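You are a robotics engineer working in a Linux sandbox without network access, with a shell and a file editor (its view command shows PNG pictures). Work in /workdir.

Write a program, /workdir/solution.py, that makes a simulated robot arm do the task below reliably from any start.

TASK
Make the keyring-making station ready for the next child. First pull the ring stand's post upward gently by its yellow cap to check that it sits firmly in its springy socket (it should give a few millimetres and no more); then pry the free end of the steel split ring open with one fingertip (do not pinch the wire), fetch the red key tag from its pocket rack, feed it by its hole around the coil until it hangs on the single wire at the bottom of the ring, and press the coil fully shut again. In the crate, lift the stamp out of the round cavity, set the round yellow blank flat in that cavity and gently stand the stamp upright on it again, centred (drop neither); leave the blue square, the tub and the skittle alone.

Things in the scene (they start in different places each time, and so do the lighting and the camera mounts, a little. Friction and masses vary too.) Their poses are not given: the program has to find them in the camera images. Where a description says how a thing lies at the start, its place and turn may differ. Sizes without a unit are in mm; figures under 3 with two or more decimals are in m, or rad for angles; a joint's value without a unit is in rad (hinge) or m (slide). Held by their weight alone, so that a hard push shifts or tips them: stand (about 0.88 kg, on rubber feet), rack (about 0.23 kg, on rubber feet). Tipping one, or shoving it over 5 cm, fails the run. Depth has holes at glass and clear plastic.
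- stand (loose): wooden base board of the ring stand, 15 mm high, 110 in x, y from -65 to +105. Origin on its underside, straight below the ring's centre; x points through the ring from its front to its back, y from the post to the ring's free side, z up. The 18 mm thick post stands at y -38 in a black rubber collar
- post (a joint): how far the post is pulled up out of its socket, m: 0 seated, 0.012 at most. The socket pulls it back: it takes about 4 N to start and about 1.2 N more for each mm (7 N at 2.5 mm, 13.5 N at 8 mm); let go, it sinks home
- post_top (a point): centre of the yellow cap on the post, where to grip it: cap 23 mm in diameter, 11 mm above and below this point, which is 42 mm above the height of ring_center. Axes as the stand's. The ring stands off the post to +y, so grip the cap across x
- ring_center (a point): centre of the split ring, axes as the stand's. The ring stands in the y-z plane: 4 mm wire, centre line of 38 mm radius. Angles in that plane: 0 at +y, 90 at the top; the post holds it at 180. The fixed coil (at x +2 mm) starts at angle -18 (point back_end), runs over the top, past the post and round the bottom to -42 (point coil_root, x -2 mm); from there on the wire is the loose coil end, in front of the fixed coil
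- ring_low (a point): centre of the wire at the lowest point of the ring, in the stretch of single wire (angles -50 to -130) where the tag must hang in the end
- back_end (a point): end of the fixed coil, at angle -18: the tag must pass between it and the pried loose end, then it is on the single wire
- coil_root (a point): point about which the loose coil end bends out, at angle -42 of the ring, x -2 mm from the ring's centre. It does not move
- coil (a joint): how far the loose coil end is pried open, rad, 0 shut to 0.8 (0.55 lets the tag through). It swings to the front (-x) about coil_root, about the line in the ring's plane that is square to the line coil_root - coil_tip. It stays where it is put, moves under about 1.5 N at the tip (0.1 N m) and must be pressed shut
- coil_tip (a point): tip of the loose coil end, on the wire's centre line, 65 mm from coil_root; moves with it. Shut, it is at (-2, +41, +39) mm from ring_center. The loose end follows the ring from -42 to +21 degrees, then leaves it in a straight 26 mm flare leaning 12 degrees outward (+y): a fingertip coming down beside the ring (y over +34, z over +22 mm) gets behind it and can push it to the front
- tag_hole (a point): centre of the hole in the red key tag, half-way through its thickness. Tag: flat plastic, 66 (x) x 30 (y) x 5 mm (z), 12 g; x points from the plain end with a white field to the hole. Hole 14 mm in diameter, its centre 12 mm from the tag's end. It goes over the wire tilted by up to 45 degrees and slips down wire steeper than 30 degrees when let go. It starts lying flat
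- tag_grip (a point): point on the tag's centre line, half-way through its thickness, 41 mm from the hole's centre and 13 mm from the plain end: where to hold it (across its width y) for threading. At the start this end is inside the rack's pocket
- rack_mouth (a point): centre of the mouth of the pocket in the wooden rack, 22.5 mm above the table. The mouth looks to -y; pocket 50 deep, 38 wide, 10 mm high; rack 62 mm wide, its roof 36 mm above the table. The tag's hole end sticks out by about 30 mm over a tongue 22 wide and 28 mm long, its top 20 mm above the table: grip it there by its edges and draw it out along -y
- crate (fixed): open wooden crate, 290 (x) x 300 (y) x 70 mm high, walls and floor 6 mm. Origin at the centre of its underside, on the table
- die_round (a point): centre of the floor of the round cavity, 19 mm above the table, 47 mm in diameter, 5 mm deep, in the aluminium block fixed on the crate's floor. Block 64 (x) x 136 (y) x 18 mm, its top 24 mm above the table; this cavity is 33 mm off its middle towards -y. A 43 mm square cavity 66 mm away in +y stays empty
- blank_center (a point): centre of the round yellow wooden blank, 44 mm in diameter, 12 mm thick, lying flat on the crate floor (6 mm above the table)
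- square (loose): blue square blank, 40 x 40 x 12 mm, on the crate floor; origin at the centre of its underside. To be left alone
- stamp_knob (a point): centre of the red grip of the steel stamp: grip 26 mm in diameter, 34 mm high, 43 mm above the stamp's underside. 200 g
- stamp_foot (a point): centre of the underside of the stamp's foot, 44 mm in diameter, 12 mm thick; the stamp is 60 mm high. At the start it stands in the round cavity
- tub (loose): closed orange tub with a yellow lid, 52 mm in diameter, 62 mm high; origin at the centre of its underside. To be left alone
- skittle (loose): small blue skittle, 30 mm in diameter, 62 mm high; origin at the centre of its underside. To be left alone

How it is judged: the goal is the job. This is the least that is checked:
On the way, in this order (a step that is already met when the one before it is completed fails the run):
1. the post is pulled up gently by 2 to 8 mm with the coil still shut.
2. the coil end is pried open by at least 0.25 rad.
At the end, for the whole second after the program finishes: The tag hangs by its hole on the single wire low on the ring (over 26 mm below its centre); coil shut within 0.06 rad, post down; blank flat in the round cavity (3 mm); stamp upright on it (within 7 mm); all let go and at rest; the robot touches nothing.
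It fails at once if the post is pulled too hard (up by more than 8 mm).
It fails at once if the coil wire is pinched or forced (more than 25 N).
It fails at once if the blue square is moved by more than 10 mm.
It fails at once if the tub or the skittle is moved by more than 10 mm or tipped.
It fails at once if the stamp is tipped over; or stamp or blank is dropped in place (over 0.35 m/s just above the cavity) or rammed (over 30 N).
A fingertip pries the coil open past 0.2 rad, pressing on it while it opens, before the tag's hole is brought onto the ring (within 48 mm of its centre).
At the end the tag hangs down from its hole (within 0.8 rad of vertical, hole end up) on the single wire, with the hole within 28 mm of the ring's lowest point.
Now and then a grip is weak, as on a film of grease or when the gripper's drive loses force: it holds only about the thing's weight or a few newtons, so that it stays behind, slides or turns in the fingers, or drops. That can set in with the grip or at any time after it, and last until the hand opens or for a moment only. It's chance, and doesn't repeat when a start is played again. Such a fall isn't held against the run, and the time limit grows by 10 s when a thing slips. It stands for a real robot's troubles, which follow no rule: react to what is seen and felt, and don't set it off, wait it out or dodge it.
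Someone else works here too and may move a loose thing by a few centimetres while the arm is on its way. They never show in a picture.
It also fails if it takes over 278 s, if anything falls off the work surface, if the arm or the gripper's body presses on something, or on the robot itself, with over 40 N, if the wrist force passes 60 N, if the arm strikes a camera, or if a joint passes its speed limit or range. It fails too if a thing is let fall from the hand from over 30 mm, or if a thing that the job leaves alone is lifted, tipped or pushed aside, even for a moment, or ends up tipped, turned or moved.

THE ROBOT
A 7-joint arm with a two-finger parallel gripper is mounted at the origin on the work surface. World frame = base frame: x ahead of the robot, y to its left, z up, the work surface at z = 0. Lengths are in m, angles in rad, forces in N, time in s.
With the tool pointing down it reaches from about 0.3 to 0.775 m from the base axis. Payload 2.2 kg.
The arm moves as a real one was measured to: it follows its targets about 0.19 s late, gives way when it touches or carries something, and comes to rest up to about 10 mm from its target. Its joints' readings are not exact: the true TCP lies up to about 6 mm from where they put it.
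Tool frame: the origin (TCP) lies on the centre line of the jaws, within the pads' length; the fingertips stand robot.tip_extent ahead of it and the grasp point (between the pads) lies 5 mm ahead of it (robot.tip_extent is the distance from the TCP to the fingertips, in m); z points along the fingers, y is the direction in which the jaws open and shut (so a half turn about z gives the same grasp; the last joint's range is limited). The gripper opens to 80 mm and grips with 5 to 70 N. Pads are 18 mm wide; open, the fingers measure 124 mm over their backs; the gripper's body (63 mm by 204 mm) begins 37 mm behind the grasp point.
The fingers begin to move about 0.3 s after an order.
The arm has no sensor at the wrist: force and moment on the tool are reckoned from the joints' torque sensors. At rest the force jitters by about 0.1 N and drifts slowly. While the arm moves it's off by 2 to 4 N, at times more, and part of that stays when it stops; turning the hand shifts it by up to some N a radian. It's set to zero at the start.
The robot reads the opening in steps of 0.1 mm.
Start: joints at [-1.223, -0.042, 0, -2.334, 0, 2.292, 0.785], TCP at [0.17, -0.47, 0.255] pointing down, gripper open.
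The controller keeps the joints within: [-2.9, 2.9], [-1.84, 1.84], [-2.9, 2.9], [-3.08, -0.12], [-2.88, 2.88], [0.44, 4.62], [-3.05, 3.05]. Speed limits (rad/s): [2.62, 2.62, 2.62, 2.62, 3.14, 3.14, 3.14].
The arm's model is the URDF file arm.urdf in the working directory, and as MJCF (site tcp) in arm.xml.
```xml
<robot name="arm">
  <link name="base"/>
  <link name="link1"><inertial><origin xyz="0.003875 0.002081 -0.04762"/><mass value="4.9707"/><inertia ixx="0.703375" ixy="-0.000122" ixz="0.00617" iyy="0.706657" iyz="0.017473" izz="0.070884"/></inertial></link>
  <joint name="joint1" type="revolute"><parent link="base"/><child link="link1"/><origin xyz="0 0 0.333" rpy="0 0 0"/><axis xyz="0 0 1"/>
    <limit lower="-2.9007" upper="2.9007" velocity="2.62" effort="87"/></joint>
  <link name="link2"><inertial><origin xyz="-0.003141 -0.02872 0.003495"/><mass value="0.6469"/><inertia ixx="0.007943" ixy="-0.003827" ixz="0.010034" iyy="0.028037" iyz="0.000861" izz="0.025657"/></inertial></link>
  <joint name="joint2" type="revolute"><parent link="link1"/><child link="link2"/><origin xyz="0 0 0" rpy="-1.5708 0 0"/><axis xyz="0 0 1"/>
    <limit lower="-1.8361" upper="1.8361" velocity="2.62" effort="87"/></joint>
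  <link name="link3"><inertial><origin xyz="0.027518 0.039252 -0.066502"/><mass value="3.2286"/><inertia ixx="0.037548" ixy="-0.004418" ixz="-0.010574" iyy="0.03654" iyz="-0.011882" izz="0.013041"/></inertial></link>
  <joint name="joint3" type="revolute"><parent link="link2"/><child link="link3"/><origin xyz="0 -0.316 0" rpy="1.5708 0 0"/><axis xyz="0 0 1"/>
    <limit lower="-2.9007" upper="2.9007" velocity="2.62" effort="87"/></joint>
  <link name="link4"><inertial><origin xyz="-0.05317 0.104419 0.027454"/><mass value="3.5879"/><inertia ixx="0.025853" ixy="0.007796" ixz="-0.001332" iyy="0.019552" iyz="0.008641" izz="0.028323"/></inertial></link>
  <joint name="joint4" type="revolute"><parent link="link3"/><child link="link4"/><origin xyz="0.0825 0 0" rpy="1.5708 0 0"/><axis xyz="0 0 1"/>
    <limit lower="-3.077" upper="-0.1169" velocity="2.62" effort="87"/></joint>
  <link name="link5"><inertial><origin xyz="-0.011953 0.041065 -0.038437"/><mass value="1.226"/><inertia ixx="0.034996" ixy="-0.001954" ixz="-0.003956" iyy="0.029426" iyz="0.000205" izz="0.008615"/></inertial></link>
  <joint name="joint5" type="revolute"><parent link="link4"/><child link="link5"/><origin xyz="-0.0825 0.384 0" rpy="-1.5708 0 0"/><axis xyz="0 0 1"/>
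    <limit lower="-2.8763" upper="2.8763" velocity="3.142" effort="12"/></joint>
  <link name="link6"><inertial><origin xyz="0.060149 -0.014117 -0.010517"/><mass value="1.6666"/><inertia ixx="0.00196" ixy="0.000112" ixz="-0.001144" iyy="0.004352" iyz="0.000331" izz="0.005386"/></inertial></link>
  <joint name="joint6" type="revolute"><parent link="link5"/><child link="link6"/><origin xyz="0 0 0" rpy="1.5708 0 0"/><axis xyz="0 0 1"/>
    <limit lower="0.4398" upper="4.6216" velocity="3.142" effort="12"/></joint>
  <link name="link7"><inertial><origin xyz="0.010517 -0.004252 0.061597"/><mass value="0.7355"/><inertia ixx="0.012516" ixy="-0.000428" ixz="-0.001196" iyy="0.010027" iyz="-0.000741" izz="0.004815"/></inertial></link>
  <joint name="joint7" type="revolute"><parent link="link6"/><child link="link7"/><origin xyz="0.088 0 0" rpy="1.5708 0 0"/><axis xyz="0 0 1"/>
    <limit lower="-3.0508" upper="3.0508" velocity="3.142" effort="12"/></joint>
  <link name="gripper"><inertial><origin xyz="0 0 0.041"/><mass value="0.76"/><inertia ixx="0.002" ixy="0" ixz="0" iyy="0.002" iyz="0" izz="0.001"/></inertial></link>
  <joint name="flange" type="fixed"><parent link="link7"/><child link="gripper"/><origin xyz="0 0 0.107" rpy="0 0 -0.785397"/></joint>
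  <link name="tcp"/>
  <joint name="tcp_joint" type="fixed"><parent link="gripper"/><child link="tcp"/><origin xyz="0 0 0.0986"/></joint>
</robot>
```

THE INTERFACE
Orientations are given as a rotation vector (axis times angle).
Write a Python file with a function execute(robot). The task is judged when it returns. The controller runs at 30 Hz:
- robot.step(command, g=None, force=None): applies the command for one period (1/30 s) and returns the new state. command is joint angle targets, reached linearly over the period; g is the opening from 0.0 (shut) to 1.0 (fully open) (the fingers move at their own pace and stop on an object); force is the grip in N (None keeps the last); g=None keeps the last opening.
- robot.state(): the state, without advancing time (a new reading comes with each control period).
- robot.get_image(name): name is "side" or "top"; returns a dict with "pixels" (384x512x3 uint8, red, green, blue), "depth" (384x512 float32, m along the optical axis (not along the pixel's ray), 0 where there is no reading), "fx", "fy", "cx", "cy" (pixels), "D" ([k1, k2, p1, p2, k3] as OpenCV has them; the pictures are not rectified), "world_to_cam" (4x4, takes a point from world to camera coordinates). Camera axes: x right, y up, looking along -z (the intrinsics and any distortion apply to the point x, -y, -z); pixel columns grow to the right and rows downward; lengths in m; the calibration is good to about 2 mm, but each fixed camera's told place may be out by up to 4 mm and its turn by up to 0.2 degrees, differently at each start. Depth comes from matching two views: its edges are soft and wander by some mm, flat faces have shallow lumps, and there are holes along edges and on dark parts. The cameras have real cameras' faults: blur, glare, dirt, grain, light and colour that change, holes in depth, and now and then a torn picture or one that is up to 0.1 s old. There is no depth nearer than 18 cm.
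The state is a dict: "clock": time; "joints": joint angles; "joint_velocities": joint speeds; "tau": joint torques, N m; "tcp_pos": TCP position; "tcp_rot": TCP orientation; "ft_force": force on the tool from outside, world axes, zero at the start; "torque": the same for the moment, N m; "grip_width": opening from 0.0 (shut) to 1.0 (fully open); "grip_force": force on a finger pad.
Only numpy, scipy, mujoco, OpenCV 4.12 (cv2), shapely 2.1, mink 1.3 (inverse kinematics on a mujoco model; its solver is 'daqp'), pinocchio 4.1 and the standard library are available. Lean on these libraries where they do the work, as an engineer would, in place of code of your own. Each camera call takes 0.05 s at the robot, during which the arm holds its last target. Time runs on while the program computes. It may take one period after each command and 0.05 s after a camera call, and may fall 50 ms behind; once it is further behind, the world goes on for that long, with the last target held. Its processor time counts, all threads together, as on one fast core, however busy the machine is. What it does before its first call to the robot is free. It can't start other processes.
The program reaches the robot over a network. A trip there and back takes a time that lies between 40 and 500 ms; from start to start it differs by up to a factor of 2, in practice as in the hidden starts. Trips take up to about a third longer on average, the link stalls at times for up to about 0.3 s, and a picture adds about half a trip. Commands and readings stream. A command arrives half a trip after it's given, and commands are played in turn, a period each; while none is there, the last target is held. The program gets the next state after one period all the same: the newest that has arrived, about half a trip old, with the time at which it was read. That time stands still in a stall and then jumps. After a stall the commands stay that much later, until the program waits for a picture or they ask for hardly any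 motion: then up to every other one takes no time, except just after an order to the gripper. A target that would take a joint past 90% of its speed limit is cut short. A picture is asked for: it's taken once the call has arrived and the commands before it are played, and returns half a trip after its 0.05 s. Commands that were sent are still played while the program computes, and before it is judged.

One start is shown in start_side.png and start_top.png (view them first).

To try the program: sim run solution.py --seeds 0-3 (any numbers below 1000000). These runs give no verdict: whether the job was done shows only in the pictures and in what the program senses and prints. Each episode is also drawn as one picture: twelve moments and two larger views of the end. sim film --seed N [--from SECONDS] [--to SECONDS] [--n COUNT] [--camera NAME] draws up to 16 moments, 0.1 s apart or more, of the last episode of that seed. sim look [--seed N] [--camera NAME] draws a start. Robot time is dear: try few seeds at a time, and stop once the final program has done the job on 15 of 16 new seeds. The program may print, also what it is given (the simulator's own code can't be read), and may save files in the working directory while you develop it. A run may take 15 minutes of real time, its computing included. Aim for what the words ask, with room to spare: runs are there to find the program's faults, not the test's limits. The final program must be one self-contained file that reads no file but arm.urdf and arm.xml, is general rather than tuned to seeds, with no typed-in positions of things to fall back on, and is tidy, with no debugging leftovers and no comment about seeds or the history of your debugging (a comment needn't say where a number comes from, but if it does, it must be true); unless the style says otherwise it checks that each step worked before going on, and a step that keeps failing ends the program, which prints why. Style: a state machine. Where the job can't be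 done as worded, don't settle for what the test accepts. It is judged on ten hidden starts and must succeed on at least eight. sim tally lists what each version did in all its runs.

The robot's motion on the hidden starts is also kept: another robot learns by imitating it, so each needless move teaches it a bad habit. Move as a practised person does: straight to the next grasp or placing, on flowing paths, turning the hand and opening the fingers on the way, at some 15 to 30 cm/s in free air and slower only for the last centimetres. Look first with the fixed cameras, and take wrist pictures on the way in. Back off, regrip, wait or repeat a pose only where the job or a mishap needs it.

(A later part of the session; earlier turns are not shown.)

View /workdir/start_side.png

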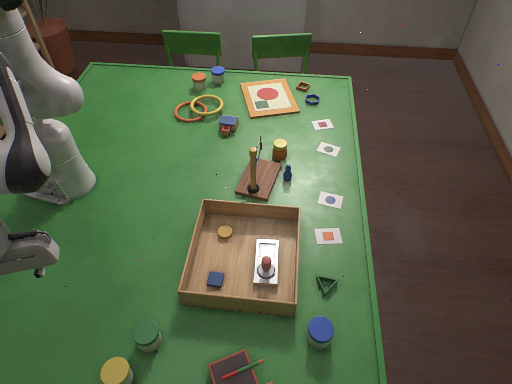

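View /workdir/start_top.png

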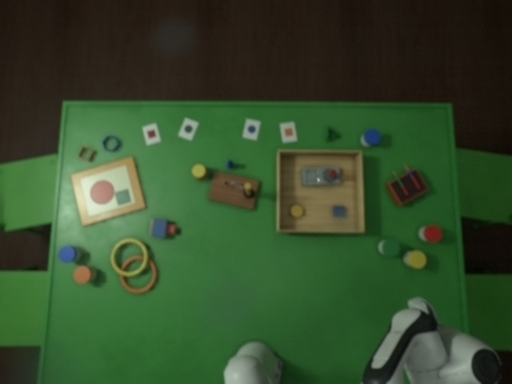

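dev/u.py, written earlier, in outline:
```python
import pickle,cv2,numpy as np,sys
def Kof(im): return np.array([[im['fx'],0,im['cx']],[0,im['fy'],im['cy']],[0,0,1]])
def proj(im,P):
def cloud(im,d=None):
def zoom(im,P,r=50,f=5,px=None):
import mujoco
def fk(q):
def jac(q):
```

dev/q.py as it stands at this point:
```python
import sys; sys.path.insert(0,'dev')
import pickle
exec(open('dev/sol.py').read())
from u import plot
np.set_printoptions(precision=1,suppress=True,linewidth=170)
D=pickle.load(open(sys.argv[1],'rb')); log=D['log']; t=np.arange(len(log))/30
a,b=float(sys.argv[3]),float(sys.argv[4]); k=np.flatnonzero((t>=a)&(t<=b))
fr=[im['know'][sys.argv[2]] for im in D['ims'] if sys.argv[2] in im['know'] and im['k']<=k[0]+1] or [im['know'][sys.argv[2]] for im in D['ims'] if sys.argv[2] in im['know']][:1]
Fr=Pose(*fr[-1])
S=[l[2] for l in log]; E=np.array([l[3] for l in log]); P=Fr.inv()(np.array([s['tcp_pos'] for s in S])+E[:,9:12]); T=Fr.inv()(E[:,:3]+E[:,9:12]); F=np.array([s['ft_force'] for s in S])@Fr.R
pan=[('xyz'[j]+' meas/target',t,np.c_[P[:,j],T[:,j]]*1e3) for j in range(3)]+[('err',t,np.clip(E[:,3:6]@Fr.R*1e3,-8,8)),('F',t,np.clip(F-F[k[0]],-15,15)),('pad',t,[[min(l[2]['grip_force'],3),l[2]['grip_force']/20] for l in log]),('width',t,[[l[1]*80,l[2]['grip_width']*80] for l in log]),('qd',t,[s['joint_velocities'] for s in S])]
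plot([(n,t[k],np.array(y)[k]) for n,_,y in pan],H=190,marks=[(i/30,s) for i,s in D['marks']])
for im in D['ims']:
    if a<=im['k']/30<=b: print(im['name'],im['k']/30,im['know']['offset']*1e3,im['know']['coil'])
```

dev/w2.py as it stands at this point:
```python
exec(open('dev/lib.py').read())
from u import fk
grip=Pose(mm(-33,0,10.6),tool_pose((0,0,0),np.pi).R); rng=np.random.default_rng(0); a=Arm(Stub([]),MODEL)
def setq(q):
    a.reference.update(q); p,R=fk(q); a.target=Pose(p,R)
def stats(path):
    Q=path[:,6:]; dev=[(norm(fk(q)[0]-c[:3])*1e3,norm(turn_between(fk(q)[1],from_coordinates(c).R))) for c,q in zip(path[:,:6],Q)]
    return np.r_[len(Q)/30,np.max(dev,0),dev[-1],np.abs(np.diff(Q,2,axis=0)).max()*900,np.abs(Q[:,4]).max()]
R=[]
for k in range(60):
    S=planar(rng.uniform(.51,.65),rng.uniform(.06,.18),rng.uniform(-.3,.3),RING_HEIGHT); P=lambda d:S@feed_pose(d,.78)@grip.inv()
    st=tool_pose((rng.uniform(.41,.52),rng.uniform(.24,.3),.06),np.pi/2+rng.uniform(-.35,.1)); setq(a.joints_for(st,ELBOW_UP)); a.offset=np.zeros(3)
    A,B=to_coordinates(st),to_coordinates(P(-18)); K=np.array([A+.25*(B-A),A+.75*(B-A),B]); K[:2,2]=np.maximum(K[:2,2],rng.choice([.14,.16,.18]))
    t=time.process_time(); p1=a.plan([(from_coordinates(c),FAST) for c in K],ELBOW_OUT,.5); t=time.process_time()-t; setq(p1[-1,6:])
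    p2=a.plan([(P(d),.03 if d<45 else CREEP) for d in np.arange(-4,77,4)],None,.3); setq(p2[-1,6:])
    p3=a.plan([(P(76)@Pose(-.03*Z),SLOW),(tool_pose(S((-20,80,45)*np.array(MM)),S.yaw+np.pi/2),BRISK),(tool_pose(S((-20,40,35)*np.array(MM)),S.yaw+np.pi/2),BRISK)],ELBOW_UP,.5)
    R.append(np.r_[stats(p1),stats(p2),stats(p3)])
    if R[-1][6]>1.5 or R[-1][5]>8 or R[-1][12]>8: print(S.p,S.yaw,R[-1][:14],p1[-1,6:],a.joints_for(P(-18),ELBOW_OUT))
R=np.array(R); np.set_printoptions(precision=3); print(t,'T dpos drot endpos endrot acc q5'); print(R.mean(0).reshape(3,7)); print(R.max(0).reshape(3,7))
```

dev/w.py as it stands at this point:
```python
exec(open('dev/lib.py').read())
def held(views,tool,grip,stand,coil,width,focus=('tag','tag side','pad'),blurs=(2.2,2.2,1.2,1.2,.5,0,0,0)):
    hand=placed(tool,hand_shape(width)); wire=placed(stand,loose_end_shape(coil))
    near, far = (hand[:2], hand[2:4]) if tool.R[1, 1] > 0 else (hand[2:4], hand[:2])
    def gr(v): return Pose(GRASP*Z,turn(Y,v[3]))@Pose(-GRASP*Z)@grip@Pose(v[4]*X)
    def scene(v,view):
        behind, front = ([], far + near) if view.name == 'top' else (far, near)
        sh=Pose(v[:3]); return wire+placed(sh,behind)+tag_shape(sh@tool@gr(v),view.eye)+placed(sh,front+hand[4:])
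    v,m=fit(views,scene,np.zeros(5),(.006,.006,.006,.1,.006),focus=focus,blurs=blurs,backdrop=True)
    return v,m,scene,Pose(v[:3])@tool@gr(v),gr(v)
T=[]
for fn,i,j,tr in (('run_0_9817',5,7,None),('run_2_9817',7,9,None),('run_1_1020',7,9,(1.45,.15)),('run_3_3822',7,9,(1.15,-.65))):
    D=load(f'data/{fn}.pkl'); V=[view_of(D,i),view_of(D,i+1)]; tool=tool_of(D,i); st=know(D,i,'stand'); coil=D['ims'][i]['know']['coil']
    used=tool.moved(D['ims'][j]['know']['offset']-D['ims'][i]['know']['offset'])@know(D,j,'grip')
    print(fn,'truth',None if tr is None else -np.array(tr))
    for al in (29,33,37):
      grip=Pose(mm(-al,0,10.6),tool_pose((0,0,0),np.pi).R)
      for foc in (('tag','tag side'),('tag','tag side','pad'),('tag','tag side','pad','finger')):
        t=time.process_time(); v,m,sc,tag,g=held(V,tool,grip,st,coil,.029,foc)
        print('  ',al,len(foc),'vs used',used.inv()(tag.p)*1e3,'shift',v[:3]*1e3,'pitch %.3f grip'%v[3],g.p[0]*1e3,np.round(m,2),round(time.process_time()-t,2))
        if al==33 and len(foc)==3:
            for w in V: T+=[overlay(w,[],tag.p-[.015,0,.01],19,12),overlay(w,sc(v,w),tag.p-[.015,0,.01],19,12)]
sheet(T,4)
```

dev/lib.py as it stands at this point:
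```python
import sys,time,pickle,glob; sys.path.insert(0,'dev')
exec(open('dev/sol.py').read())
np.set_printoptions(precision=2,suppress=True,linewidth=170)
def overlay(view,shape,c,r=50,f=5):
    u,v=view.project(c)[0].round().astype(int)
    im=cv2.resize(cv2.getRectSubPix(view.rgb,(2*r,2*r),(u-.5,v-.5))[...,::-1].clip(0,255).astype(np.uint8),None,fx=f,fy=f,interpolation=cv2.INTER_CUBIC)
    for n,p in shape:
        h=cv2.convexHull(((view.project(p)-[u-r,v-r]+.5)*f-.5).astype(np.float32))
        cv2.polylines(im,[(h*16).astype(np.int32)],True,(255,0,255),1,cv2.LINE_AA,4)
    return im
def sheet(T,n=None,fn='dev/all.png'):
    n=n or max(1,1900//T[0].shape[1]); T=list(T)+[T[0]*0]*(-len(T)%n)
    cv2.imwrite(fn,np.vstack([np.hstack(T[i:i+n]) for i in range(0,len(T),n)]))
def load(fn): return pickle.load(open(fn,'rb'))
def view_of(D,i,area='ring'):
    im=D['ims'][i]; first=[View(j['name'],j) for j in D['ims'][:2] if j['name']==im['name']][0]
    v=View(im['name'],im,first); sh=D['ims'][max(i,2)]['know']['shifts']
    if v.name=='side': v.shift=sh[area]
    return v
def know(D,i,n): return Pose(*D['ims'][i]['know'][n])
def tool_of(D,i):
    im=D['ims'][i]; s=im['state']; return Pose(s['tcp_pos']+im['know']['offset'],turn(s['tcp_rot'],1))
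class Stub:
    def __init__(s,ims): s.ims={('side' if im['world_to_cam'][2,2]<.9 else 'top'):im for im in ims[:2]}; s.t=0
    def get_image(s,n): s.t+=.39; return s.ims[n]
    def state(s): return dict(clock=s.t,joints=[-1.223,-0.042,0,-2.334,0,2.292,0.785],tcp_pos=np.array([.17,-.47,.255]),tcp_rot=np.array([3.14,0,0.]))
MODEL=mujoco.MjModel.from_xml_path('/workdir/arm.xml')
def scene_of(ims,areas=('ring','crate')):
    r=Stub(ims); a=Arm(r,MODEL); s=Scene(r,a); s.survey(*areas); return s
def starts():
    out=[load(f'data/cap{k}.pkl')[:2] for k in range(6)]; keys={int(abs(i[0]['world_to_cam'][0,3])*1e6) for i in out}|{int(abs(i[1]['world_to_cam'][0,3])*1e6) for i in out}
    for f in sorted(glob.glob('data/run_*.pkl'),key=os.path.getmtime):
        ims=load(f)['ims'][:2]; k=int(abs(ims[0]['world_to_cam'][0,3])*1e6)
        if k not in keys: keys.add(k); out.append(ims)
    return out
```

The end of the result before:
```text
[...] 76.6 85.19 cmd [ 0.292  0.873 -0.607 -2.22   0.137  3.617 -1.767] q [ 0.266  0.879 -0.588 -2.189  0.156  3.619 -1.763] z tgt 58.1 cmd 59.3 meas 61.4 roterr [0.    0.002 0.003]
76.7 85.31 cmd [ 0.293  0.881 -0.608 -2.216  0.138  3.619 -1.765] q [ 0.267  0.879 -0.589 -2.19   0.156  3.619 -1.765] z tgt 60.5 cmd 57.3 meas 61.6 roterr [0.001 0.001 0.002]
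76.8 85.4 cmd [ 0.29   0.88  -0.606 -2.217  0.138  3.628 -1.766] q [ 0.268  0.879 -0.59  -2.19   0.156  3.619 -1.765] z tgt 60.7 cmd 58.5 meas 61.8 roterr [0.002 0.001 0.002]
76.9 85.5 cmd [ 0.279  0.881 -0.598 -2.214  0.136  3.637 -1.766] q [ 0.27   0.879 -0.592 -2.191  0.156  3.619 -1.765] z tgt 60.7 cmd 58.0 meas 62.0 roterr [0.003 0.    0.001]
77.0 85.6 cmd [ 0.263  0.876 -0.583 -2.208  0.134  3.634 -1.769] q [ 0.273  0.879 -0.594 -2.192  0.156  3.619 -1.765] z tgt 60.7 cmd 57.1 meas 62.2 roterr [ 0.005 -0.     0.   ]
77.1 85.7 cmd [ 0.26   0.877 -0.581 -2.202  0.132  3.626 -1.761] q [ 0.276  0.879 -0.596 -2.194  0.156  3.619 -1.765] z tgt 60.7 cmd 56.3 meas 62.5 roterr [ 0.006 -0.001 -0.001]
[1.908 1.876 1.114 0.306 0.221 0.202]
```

```bash
cd /workdir; export OMP_NUM_THREADS=1 OPENBLAS_NUM_THREADS=1; python - <<'E'
exec(open('dev/lib.py').read())
from u import fk,jac
np.set_printoptions(precision=2)
D=load('data/run_2_9817.pkl'); L=D['log']; d=mujoco.MjData(MODEL)
for i in range(int(72.8*30),int(78.6*30),4):
    c,g,s,e=L[i]; d.qpos[:]=s['joints']; mujoco.mj_forward(MODEL,d); print(round(i/30,1),'res',s['tau']-d.qfrc_bias,'F',s['ft_force'],'T',s['torque'])
d.qpos[:]=L[int(75.9*30)][2]['joints']; mujoco.mj_forward(MODEL,d); print(d.xanchor*1e3, d.site_xpos*1e3)
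print(know(D,3,'stand').p,know(D,3,'crate').p)
E
sim film --seed 0 --from 82 --to 86 --n 8
```

```text
72.8 res [ 8.59  2.56 11.85 -1.09 -0.87  0.19  0.48] F [ -1.09 -15.5    4.68] T [-2.19  0.71 -0.55]
72.9 res [ 8.69  1.35 12.01 -0.93 -0.92  0.22  0.4 ] F [ -0.97 -15.69   4.61] T [-2.26  0.71 -0.58]
73.1 res [ 8.41  2.54 12.26 -1.29 -0.97  0.05  0.4 ] F [ -1.21 -15.26   5.64] T [-2.28  0.68 -0.58]
73.2 res [ 8.14  3.67 12.34 -1.78 -0.95 -0.11  0.43] F [ -0.58 -15.36   5.83] T [-2.31  0.61 -0.54]
73.3 res [ 8.43  4.07 12.83 -1.79 -1.04 -0.05  0.97] F [ -1.02 -15.82   6.21] T [-2.4   0.64 -0.57]
73.5 res [ 9.07  3.65 13.45 -1.97 -1.13 -0.11  1.16] F [ -0.47 -17.28   5.66] T [-2.57  0.56 -0.56]
73.6 res [ 8.68  3.84 13.06 -2.15 -1.08 -0.2   1.13] F [ -0.03 -16.64   5.88] T [-2.5  0.5 -0.5]
73.7 res [ 8.25  3.5  12.52 -1.86 -1.   -0.12  1.1 ] F [ -0.08 -15.97   5.27] T [-2.33  0.52 -0.5 ]
73.9 res [ 8.19  3.43 12.55 -1.24 -2.53 -0.68  0.97] F [ -1.57 -15.68   6.3 ] T [-2.35  0.68 -0.62]
74.0 res [ 8.95  3.79 13.15 -2.04 -2.86 -1.71  0.45] F [ -0.4  -16.36   5.94] T [-2.43  0.52 -0.55]
74.1 res [ 8.72  3.5  12.75 -1.61 -2.8  -1.57  0.37] F [ -1.03 -15.89   5.76] T [-2.33  0.61 -0.56]
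74.3 res [ 8.37  3.54 12.59 -1.37 -2.79 -1.59  0.39] F [ -1.09 -15.78   5.78] T [-2.34  0.62 -0.56]
74.4 res [ 7.7   3.54 11.84 -1.38 -2.66 -1.58  0.34] F [ -0.96 -14.85   5.3 ] T [-2.16  0.6  -0.51]
74.5 res [ 7.87  3.48 12.06 -0.59 -2.68 -1.52  0.37] F [ -4.77 -13.24   8.72] T [-2.13  1.05 -0.7 ]
74.7 res [ 9.78  5.07 10.69 -1.46 -1.06  0.03  0.82] F [ -4.59 -12.83   8.94] T [-2.08  0.98 -0.64]
74.8 res [ 9.81  4.02 10.63 -1.72 -0.96  0.5   1.03] F [ -4.06 -13.46   6.41] T [-1.9   1.1  -0.68]
74.9 res [ 8.85  4.23 10.51 -2.47 -1.09 -0.18  1.06] F [ -2.5  -13.33   7.8 ] T [-2.04  0.74 -0.58]
75.1 res [ 8.46  3.29  9.71 -1.51 -1.15  0.13  0.99] F [ -3.11 -12.32   6.91] T [-1.77  0.82 -0.65]
75.2 res [ 8.81  3.76 10.45 -1.85 -1.39 -0.08  1.06] F [ -2.47 -13.28   7.53] T [-1.91  0.7  -0.67]
75.3 res [ 9.39  5.77 11.3  -1.91 -1.19  0.69  1.  ] F [ -1.32 -12.88   2.98] T [-1.3   0.98 -0.56]
75.5 res [10.18  7.16 12.29 -1.59 -1.31  1.05  0.9 ] F [ -2.12 -13.73   2.85] T [-1.5   1.11 -0.84]
75.6 res [10.19  7.5  13.27 -3.45 -1.91  0.19  0.78] F [  0.76 -15.81   3.76] T [-1.77  0.53 -0.69]
75.7 res [10.81  7.17 13.62 -3.19 -1.99  0.4   0.68] F [  0.08 -15.56   3.72] T [-1.73  0.65 -0.78]
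75.9 res [10.36  6.07 13.75 -3.1  -2.61 -1.12  0.28] F [ -0.29 -15.19   4.03] T [-1.69  0.65 -0.78]
76.0 res [10.68  5.93 14.08 -2.88 -2.88 -1.05  0.31] F [ -0.85 -15.28   4.13] T [-1.76  0.74 -0.85]
76.1 res [11.13  6.94 13.8  -2.93 -3.6  -0.17  0.31] F [ -0.59 -15.72   4.24] T [-1.78  0.71 -0.85]
76.3 res [10.08  6.81 13.63 -2.65 -3.73  0.57  0.3 ] F [ -0.85 -15.44   3.98] T [-1.74  0.76 -0.9 ]
76.4 res [11.42  5.7  13.73 -2.7  -3.31  0.57  0.34] F [ -0.79 -16.48   3.94] T [-1.87  0.75 -0.91]
76.5 res [11.77  4.65 13.92 -2.93 -3.92 -0.83  0.35] F [ -0.83 -16.34   4.21] T [-1.88  0.73 -0.93]
76.7 res [11.45  3.78 13.17 -2.67 -3.85 -0.74  0.32] F [ -0.76 -15.92   3.73] T [-1.79  0.76 -0.89]
76.8 res [11.29  3.02 12.85 -2.48 -3.88 -0.72  0.32] F [ -0.69 -16.07   4.04] T [-1.85  0.72 -0.9 ]
76.9 res [11.16  1.86 12.38 -2.1  -3.85 -0.61  0.32] F [ -0.31 -16.55   3.51] T [-1.83  0.72 -0.89]
77.1 res [11.11  1.24 12.25 -1.7  -3.83 -0.56  0.35] F [ -0.48 -16.74   3.75] T [-1.85  0.73 -0.92]
77.2 res [10.88  1.94 12.46 -1.96 -3.82 -0.34  0.39] F [ -0.5  -16.61   4.25] T [-1.9   0.7  -0.91]
77.3 res [ 9.94  1.84 12.84 -1.71 -3.83 -0.03  0.44] F [ -0.48 -16.61   4.01] T [-1.85  0.7  -0.9 ]
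77.5 res [ 9.5   1.69 13.61 -1.29 -3.83 -0.32  0.63] F [ -0.4  -16.48   4.44] T [-1.88  0.67 -0.88]
77.6 res [ 9.22  1.6  13.48 -0.67 -3.78 -0.64  0.91] F [ -0.36 -16.54   3.96] T [-1.86  0.67 -0.88]
77.7 res [ 9.07  1.55 13.33 -0.69 -3.73 -0.65  1.01] F [ -0.19 -16.46   3.79] T [-1.84  0.65 -0.86]
77.9 res [ 9.15  1.71 13.5  -0.82 -3.79 -0.74  1.03] F [ -0.06 -16.67   4.18] T [-1.9   0.62 -0.87]
78.0 res [ 8.86  0.44 12.31 -1.42 -3.65 -0.69  0.75] F [ -0.13 -16.43   4.24] T [-1.84  0.64 -0.85]
78.1 res [10.6  -2.07 10.3  -0.82 -3.48 -0.57  0.33] F [ -0.28 -16.26   3.76] T [-1.85  0.69 -0.87]
78.3 res [10.19 -2.2   9.94  0.16 -3.45 -0.83  0.25] F [ -2.3  -14.99   3.96] T [-1.68  0.89 -1.  ]
78.4 res [ 8.97 -0.98 10.36 -0.75 -3.46 -1.23  0.36] F [ -1.23 -15.6    4.73] T [-1.82  0.72 -0.92]
78.5 res [ 4.62 -0.76 10.85 -0.57 -3.09 -1.5   1.17] F [ -0.65 -14.43   4.6 ] T [-1.73  0.67 -0.77]
[[   0.      0.    333.  ]
 [   0.      0.    333.  ]
 [ 234.88   63.61  534.6 ]
 [ 289.12   30.95  481.71]
 [ 410.86 -143.1   151.33]
 [ 410.86 -143.1   151.33]
 [ 481.43 -141.36  203.88]] [[ 590.48 -240.81   60.74]]
[0.57 0.14 0.14] [ 0.53 -0.2   0.  ]
picture: /workdir/pics/part_1_0.png
```

```bash
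cd /workdir; export OMP_NUM_THREADS=1 OPENBLAS_NUM_THREADS=1; cat > dev/w.py <<'E'
exec(open('dev/lib.py').read())
d=mujoco.MjData(MODEL)
SPH=[((0,-15,0),48),((0,30,0),52),((0,70,0),50),((0,85,-60),42),((0,90,-120),40)]
def balls(q):
    d.qpos[:]=q; mujoco.mj_kinematics(MODEL,d); b=d.body('link5'); P=Pose(b.xpos,b.xmat.reshape(3,3)); return [(P(mm(*c)),r*MM) for c,r in SPH]
for f,t0,t1 in (('run_2_9817',74.4,77.5),('run_3_3822',73,75),('run_0_9817',63,67)):
    D=load(f'data/{f}.pkl'); cr=know(D,3,'crate'); c=(CRATE_HALF)*[(1,1),(1,-1),(-1,-1),(-1,1),(1,1)]; o=np.vstack([np.linspace(a,b,100) for a,b in zip(c,c[1:])]); o=np.vstack([o,o*.96]); rim=cr(np.c_[o,np.full(len(o),.07)])
    for l in D['log'][int(t0*30):int(t1*30):9]: print(f,np.round([(np.linalg.norm(rim-p-l[3][9:12],axis=1).min()-r)*1e3 for p,r in balls(l[2]['joints'])]))
T=[]
sp=np.random.default_rng(0).normal(size=(300,3)); sp/=np.linalg.norm(sp,axis=1)[:,None]
D=load('data/run_2_9817.pkl')
for i in (7,8,15,16,11,12):
    im=D['ims'][i]; v=view_of(D,i); b=balls(im['state']['joints']); T.append(overlay(v,[(1,p+im['know']['offset']+r*sp) for p,r in b],b[0][0],90,3.4))
sheet(T)
E
python dev/w.py
```

View /workdir/dev/all.png

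```text
run_2_9817 [ 65.  51.  39.  90. 146.]
run_2_9817 [ 65.  51.  39.  89. 145.]
run_2_9817 [ 51.  35.  24.  73. 130.]
run_2_9817 [ 37.  20.   8.  57. 114.]
run_2_9817 [ 38.  20.   8.  56. 114.]
run_2_9817 [ 38.  20.   8.  56. 114.]
run_2_9817 [ 38.  20.   8.  56. 114.]
run_2_9817 [ 38.  20.   8.  57. 114.]
run_2_9817 [ 39.  20.   8.  57. 114.]
run_2_9817 [ 39.  20.   8.  57. 115.]
run_2_9817 [ 39.  20.   8.  57. 115.]
run_3_3822 [ 88.  82.  64. 120. 175.]
run_3_3822 [ 90.  83.  65. 121. 176.]
run_3_3822 [ 76.  69.  51. 107. 163.]
run_3_3822 [ 61.  53.  35.  92. 149.]
run_3_3822 [ 45.  36.  17.  76. 134.]
run_3_3822 [ 44.  35.  16.  75. 133.]
run_3_3822 [ 44.  35.  16.  75. 133.]
run_0_9817 [175. 141. 117. 152. 188.]
run_0_9817 [167. 130. 103. 127. 155.]
run_0_9817 [165. 129. 101. 125. 152.]
run_0_9817 [162. 126.  98. 122. 149.]
run_0_9817 [162. 128. 100. 123. 150.]
run_0_9817 [163. 130. 102. 125. 151.]
run_0_9817 [162. 127.  99. 122. 148.]
run_0_9817 [147. 104.  76.  98. 123.]
run_0_9817 [130.  87.  58.  78. 101.]
run_0_9817 [118.  74.  45.  63.  85.]
run_0_9817 [116.  73.  44.  62.  82.]
run_0_9817 [116.  73.  44.  62.  83.]
run_0_9817 [117.  74.  45.  63.  84.]
run_0_9817 [117.  74.  45.  63.  84.]
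```

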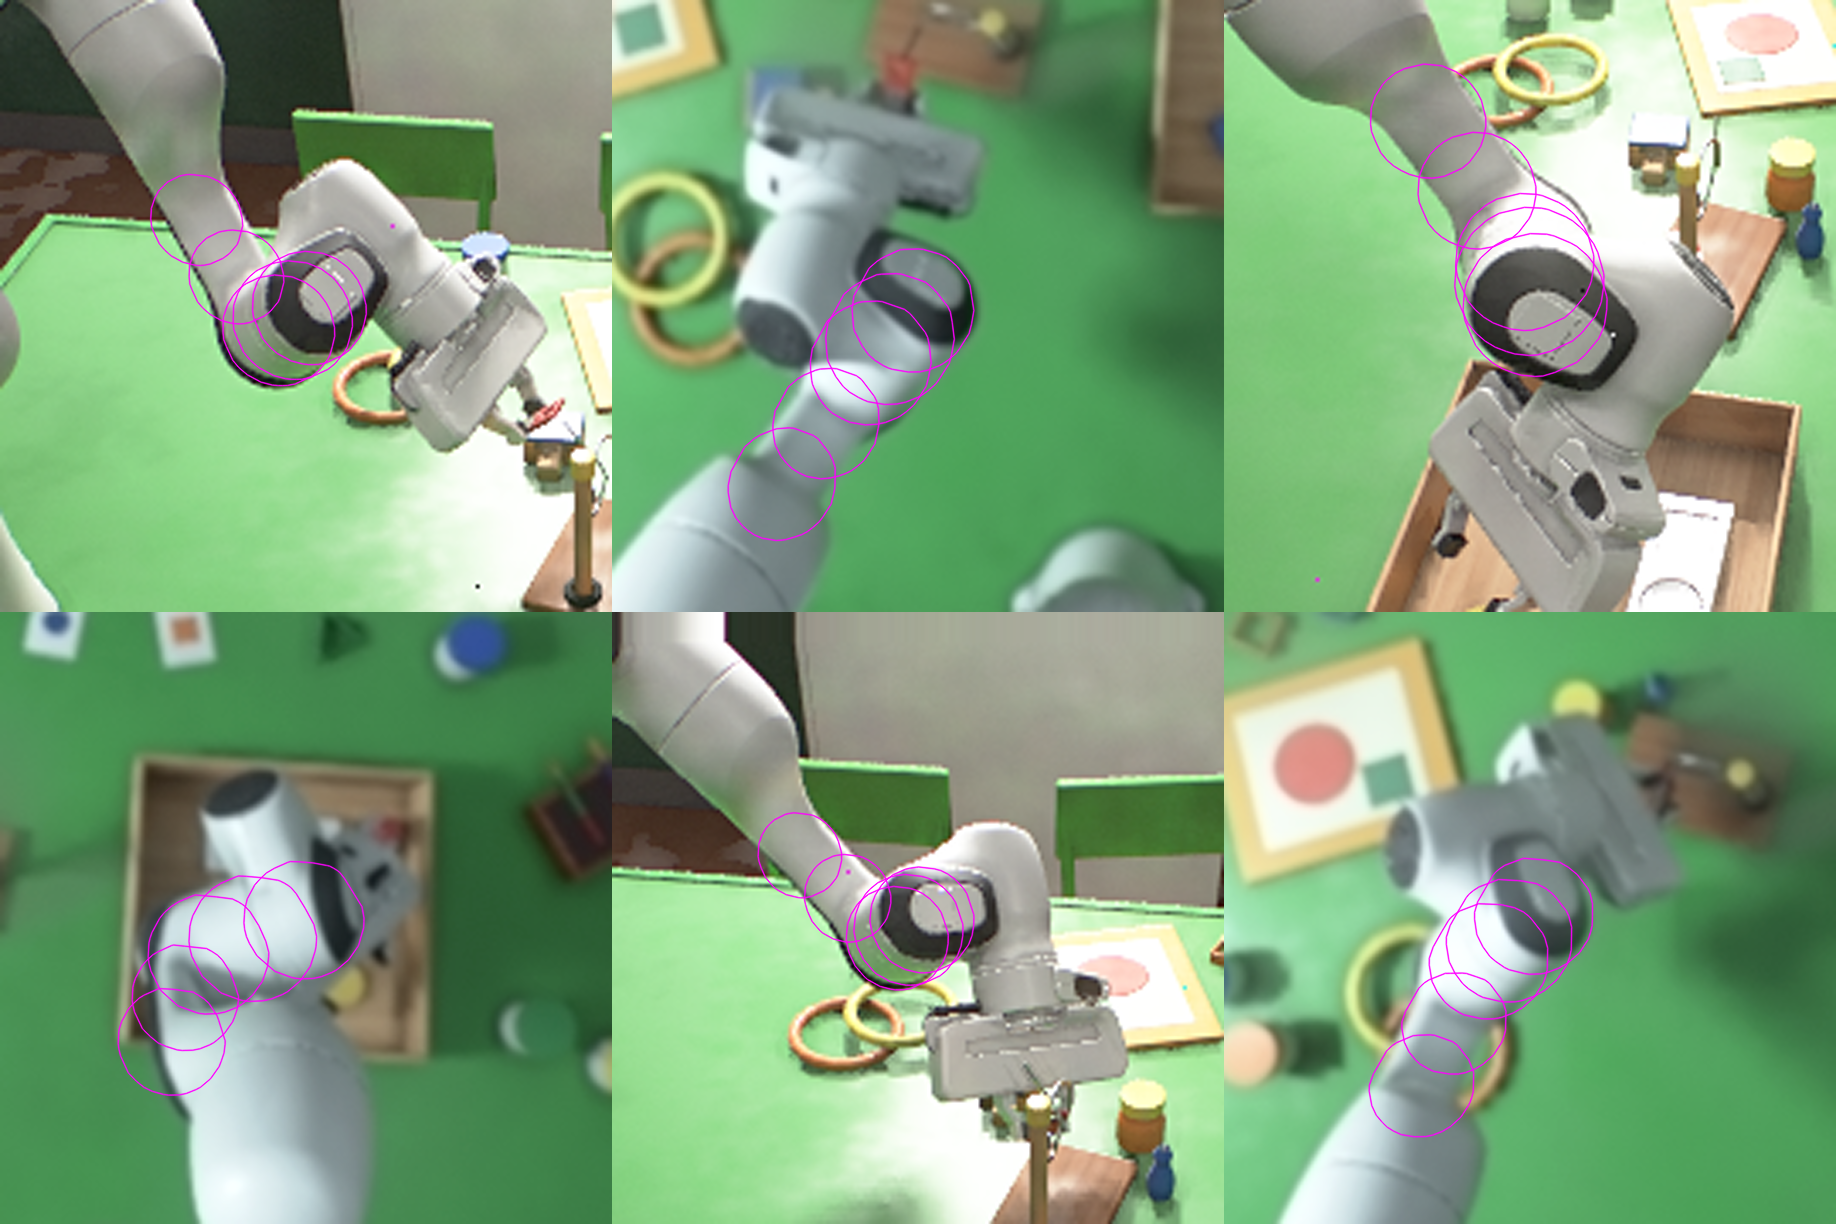

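```bash
cd /workdir; export OMP_NUM_THREADS=1 OPENBLAS_NUM_THREADS=1; cat > dev/w3.py <<'E'
exec(open('dev/lib.py').read())
d=mujoco.MjData(MODEL); job=Job(Stub([]),MODEL); a=job.arm; sc=job.scene; rng=np.random.default_rng(1)
def lobe(q,pts):
    d.qpos[:]=q; mujoco.mj_kinematics(MODEL,d); b=d.body('link5'); P=Pose(b.xpos,b.xmat.reshape(3,3)); return (np.linalg.norm(pts[:,None]-P(mm(0,70,0,0,-10,0).reshape(2,3)),axis=2).min()-.06)*1e3
for (cx,cy,sy,bx,by,dx,dy) in ((.527,-.2,-1,-73,74,68,-30),(.527,-.2,1,-73,80,68,-30),(.6,-.24,1,-73,80,68,-10),(.6,-.24,-1,-73,80,68,-38),(.49,-.15,-1,-73,80,69,-38),(.49,-.15,1,-73,80,69,-38)):
    sc.crate=planar(cx,cy); sc.die=sc.crate@planar(dx*MM,dy*MM); sc.blank=sc.crate@planar(bx*MM,sy*by*MM,0,.006); sc.square=sc.crate@planar(-.065,-sy*.07)
    take,lay=job.plan_blank(); lean=np.arccos(-take.R[2,2]); tb=np.arctan2(-take.R[1,2],-take.R[0,2]); pts=job.crate_obstacles(); cav=sc.die(CAVITY_FLOOR*Z)
    print('LAYOUT',cx,cy,sy,'take bearing',np.degrees(tb).round(), a.joints_for(take,ELBOW_UP))
    for b in range(-180,180,10):
        l=job.blank_grasp(cav,np.radians(b),lean); room=clearance([l,tilted_at(cav,l,.2,3,3)],pts,.056).min()
        if room>.005 and abs(b-np.degrees(tb))<150:
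            s=f'  b {b:4d} room {room*1e3:3.0f} reach {int(in_reach(l))}'
            for po in ((2,-.6),(2,0),(2,.6),(4,0)):
                q=a.joints_for(l,po); s+=f' | q3 {q[2]:5.2f} q5 {q[4]:5.2f} q6 {q[5]:4.2f} w {lobe(q,pts):4.0f}'
            print(s)
E
python dev/w3.py
```

```text
blank 0.007462064 46.0 0.007462064 0.011876529 95.0
LAYOUT 0.527 -0.2 -1 take bearing 45.0 [-0.34  0.7  -0.   -1.95 -0.83  2.05  0.28]
  b  140 room  11 reach 1 | q3 -0.60 q5  0.09 q6 3.66 w  -20 | q3 -0.00 q5  0.64 q6 3.77 w   -1 | q3  0.48 q5  0.79 q6 3.96 w   -3 | q3 -0.67 q5  0.00 q6 3.66 w  -21
  b  150 room  23 reach 1 | q3 -0.60 q5 -0.18 q6 3.78 w  -28 | q3 -0.00 q5  0.29 q6 3.79 w   -8 | q3  0.51 q5  0.56 q6 3.91 w    6 | q3 -0.39 q5  0.00 q6 3.77 w  -18
  b  160 room  21 reach 1 | q3 -0.60 q5 -0.42 q6 3.87 w  -27 | q3  0.00 q5 -0.04 q6 3.80 w  -11 | q3  0.53 q5  0.32 q6 3.84 w    3 | q3  0.05 q5 -0.00 q6 3.80 w  -11
  b  170 room  16 reach 1 | q3 -0.60 q5 -0.64 q6 3.96 w  -23 | q3  0.00 q5 -0.37 q6 3.79 w  -15 | q3  0.55 q5  0.07 q6 3.75 w   -2 | q3  0.46 q5 -0.00 q6 3.75 w   -6
blank 0.0036944896 46.0 0.004646662 0.0002491169 -85.0
LAYOUT 0.527 -0.2 1 take bearing -48.0 [-0.37  0.68  0.   -1.94  0.32  1.92  1.02]
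  b -180 room  11 reach 1 | q3 -0.60 q5 -0.97 q6 3.95 w   -9 | q3  0.00 q5 -0.80 q6 3.67 w   -6 | q3  0.56 q5 -0.11 q6 3.56 w   11 | q3  0.56 q5 -0.11 q6 3.56 w   11
blank 0.004646662 46.0 0.004646662 0.009899624 -100.0
LAYOUT 0.6 -0.24 1 take bearing -48.0 [-0.41  0.92  0.   -1.48  0.3   1.64  1.07]
  b -180 room  30 reach 1 | q3 -0.60 q5 -1.03 q6 3.91 w  -19 | q3  0.01 q5 -0.99 q6 3.62 w  -21 | q3  0.57 q5 -0.14 q6 3.48 w   -3 | q3  0.57 q5 -0.14 q6 3.48 w   -3
  b -170 room  20 reach 1 | q3  0.50 q5 -1.25 q6 3.37 w  -19 | q3  0.60 q5 -1.01 q6 3.32 w  -12 | q3  0.66 q5 -0.55 q6 3.33 w   -7 | q3  0.68 q5 -0.42 q6 3.33 w   -3
  b -160 room  13 reach 1 | q3  0.85 q5 -0.73 q6 3.12 w   -3 | q3  0.85 q5 -0.74 q6 3.11 w   -3 | q3  0.86 q5 -0.75 q6 3.10 w   -3 | q3  0.85 q5 -0.74 q6 3.11 w   -3
  b -150 room  10 reach 1 | q3 -0.60 q5  1.80 q6 2.17 w   95 | q3  0.00 q5  1.44 q6 2.51 w   96 | q3  0.71 q5  0.68 q6 2.89 w   70 | q3  0.87 q5  0.00 q6 2.97 w   35
  b -140 room  10 reach 1 | q3 -0.60 q5  1.67 q6 2.05 w   99 | q3  0.00 q5  1.27 q6 2.38 w   96 | q3  0.61 q5  0.65 q6 2.68 w   76 | q3  0.88 q5  0.00 q6 2.77 w   45
blank 0.004646662 46.0 0.004646662 0.013683388 95.0
LAYOUT 0.6 -0.24 -1 take bearing 48.0 [-0.36  0.87 -0.   -1.62 -0.81  1.97  0.13]
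  b  140 room  12 reach 1 | q3 -0.58 q5 -0.05 q6 3.49 w  -19 | q3 -0.01 q5  0.87 q6 3.59 w   -3 | q3  0.14 q5  0.93 q6 3.65 w   -2 | q3 -0.56 q5  0.00 q6 3.49 w  -17
  b  150 room  21 reach 1 | q3 -0.59 q5 -0.41 q6 3.61 w  -27 | q3 -0.00 q5  0.34 q6 3.60 w   -6 | q3  0.30 q5  0.63 q6 3.66 w   10 | q3 -0.28 q5  0.00 q6 3.58 w  -12
  b  160 room  14 reach 1 | q3 -0.60 q5 -0.69 q6 3.71 w  -21 | q3  0.00 q5 -0.12 q6 3.60 w  -11 | q3  0.40 q5  0.35 q6 3.62 w    3 | q3  0.10 q5 -0.00 q6 3.60 w  -11
  b  170 room   8 reach 1 | q3 -0.60 q5 -0.91 q6 3.82 w  -17 | q3  0.01 q5 -0.60 q6 3.59 w  -22 | q3  0.49 q5  0.08 q6 3.54 w   -2 | q3  0.44 q5 -0.00 q6 3.54 w   -6
blank 0.004646662 46.0 0.004646662 0.012970254 95.0
LAYOUT 0.49 -0.15 -1 take bearing 48.0 [-0.29  0.6  -0.   -2.13 -0.85  2.11  0.36]
  b  140 room  11 reach 1 | q3 -0.60 q5  0.19 q6 3.73 w  -15 | q3 -0.00 q5  0.64 q6 3.87 w   -6 | q3  0.60 q5  0.77 q6 4.11 w   -1 | q3 -0.75 q5  0.00 q6 3.72 w  -23
  b  150 room  21 reach 1 | q3 -0.60 q5 -0.06 q6 3.85 w  -27 | q3 -0.00 q5  0.33 q6 3.90 w   -8 | q3  0.60 q5  0.56 q6 4.05 w   10 | q3 -0.51 q5  0.00 q6 3.85 w  -24
  b  160 room  14 reach 1 | q3 -0.60 q5 -0.29 q6 3.95 w  -28 | q3 -0.00 q5  0.04 q6 3.91 w  -11 | q3  0.59 q5  0.34 q6 3.97 w    4 | q3 -0.07 q5  0.00 q6 3.91 w  -11
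  b  170 room   8 reach 1 | q3 -0.60 q5 -0.50 q6 4.03 w  -24 | q3  0.00 q5 -0.25 q6 3.90 w  -11 | q3  0.57 q5  0.11 q6 3.88 w   -2 | q3  0.41 q5 -0.01 q6 3.87 w   -8
blank 0.0003237095 46.0 0.004646662 -0.0011950856 -80.0
LAYOUT 0.49 -0.15 1 take bearing -48.0 [-0.28  0.54  0.   -2.19  0.38  2.11  1.03]
```

```bash
cd /workdir; export OMP_NUM_THREADS=1 OPENBLAS_NUM_THREADS=1; python dev/q.py data/run_1_1020.pkl stand 25 54 >/dev/null; cp dev/all.png dev/all2.png; python - <<'E'
exec(open('dev/lib.py').read())
# torn pictures: per-band horizontal shift against the first picture
for f in sorted(glob.glob('data/run_*.pkl'))+sorted(glob.glob('data/cal_*.pkl'))+sorted(glob.glob('data/cap*.pkl')):
    D=load(f); ims=D['ims'] if isinstance(D,dict) else D; ref={}
    for i,im in enumerate(ims):
        if not isinstance(im,dict) or 'pixels' not in im: continue
        n=im['world_to_cam'][2,2]<.9; g=im['pixels'].astype('f').mean(2); g=g-cv2.GaussianBlur(g,(0,0),4)
        if n not in ref: ref[n]=g; continue
        sh=[]
        for r in range(0,384,16):
            sc=cv2.matchTemplate(g[r:r+16],ref[n][r:r+16,20:-20],cv2.TM_CCORR_NORMED)[0]; sh.append(int(sc.argmax()-20) if sc.max()>.45 else 0)
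        if any(sh): print(f,i,n,sh)
E
```

View /workdir/dev/all2.png

```text
data/run_0_9817.pkl 6 False [0, -1, 0, 0, 0, 0, 0, 0, 0, 0, 0, 0, 0, 0, 0, 0, 0, 0, 0, 0, 0, 0, 0, 0]
data/run_1_1020.pkl 6 False [-1, 0, 0, 0, 0, 0, 0, 0, 0, 0, 0, 0, 0, 0, 0, 0, 0, 0, 0, 0, 0, 0, 0, 0]
data/run_1_1020.pkl 10 False [1, 0, 0, 0, 0, 0, 0, 0, 0, 0, 0, 0, 0, 0, 0, 0, 0, 0, 0, 0, 0, 0, 0, 0]
data/run_1_1020.pkl 12 False [1, 0, 0, -1, 0, 0, 0, 0, 0, 0, 0, 0, 0, 0, 0, 0, 0, 0, 0, 0, 0, 0, 0, 0]
data/run_3_3822.pkl 6 False [0, 0, 0, 0, 0, 3, 0, 0, 0, 0, 0, 0, 0, 0, 0, 0, 0, 0, 0, 0, 0, 0, 0, 0]
data/run_3_3822.pkl 10 False [0, 0, 0, 0, 0, 1, 0, 0, 0, 0, 0, 0, 0, 0, 0, 0, 0, 0, 0, 0, 0, 0, 0, 0]
data/run_3_3822.pkl 12 False [0, 0, 0, 0, 0, 3, 0, 0, 0, 0, 0, 0, 0, 0, 0, 0, 0, 0, 0, 0, 0, 0, 0, 0]
data/run_3_3822.pkl 16 False [0, 0, 0, 0, 0, -1, 0, 0, 0, 0, 0, 0, 0, 0, 0, 0, 0, 0, 0, 0, 0, 0, 0, 0]
data/run_3_3822.pkl 20 False [0, 0, 0, 0, 0, -1, 0, 0, 0, 0, 0, 0, 0, 0, 0, 0, 0, 0, 0, 0, 0, 0, 0, 0]
data/cal_1_3822.pkl 3 False [0, 0, 0, 0, 0, 3, 0, 0, 0, 0, 0, 0, 0, 0, 0, 0, 0, 0, 0, 0, 0, 0, 0, 0]
data/cal_1_3822.pkl 5 False [0, 0, 0, 0, 0, -2, 0, 0, 0, 0, 0, 0, 0, 0, 0, 0, 0, 0, 0, 0, 0, 0, 0, 0]
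data/cap0.pkl 11 False [-1, 0, 0, 0, 0, 0, 0, 0, 0, 0, 0, 0, 0, 0, 0, 0, 0, 0, 0, 0, 0, 0, 0, 0]
data/cap1.pkl 5 False [0, 0, 0, 0, 0, -2, 0, 0, 0, 0, 0, 0, 0, 0, 0, 0, 0, 0, 0, 0, 0, 0, 0, 0]
data/cap1.pkl 7 False [0, 0, 0, 0, 0, -2, 0, 0, 0, 0, 0, 0, 0, 0, 0, 0, 0, 0, 0, 0, 0, 0, 0, 0]
data/cap3.pkl 11 False [0, 0, -1, 0, 0, 0, 0, 0, 0, 0, 0, 0, 0, 0, 0, 0, 0, 0, 0, 0, 0, 0, 0, 0]
data/cap4.pkl 7 False [0, 0, 0, -1, 0, 0, 0, 0, 0, 0, 0, 0, 0, 0, 0, 0, 0, 0, 0, 0, 0, 0, 0, 0]
```

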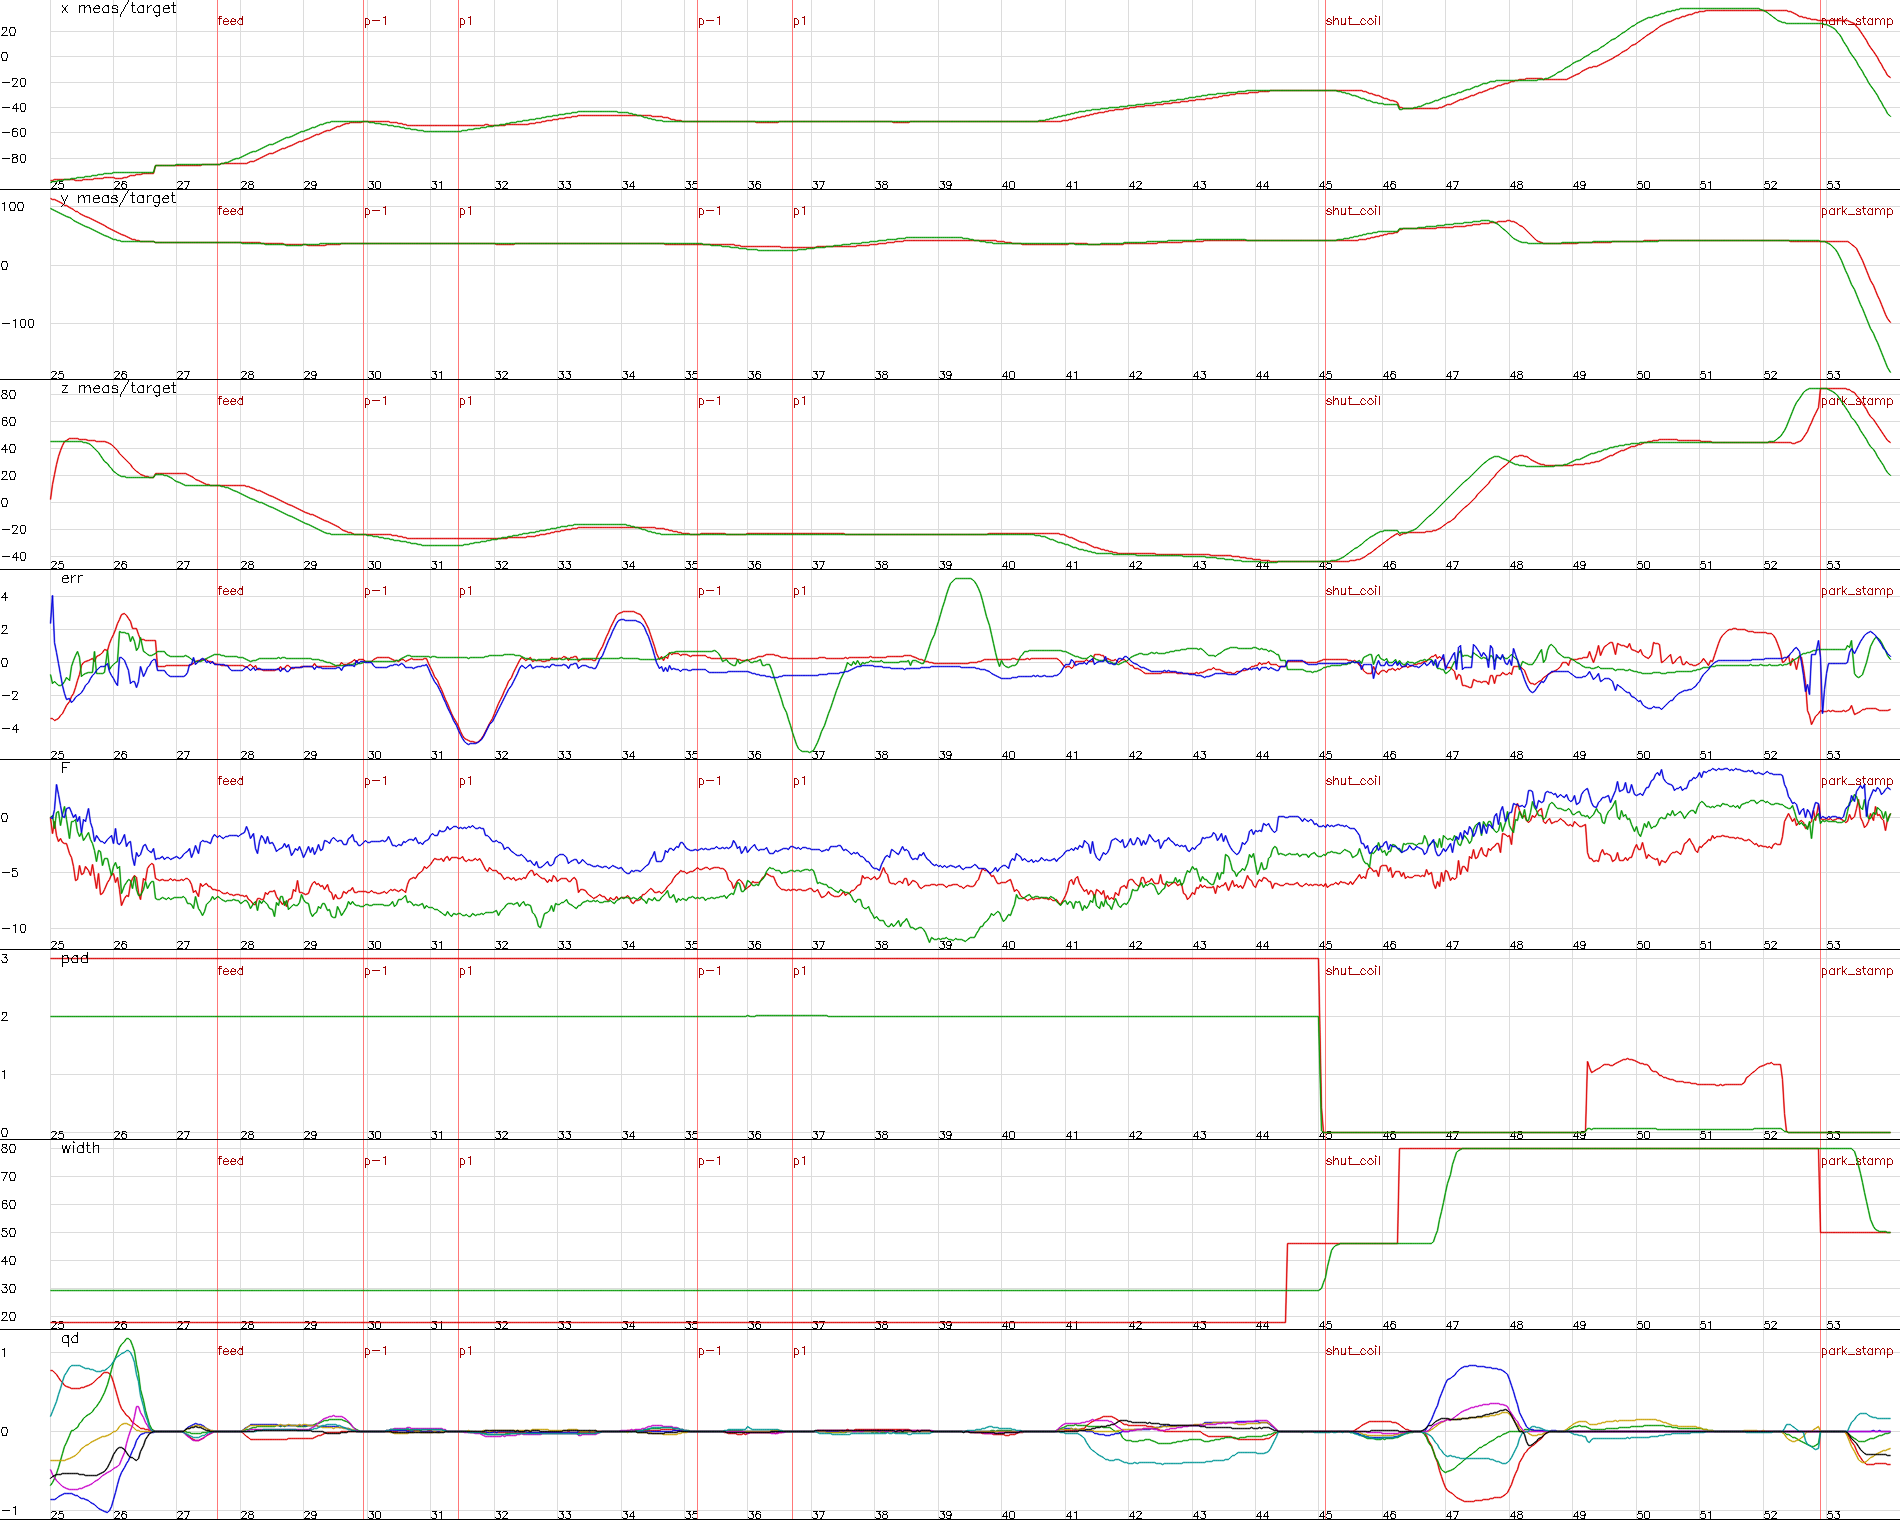

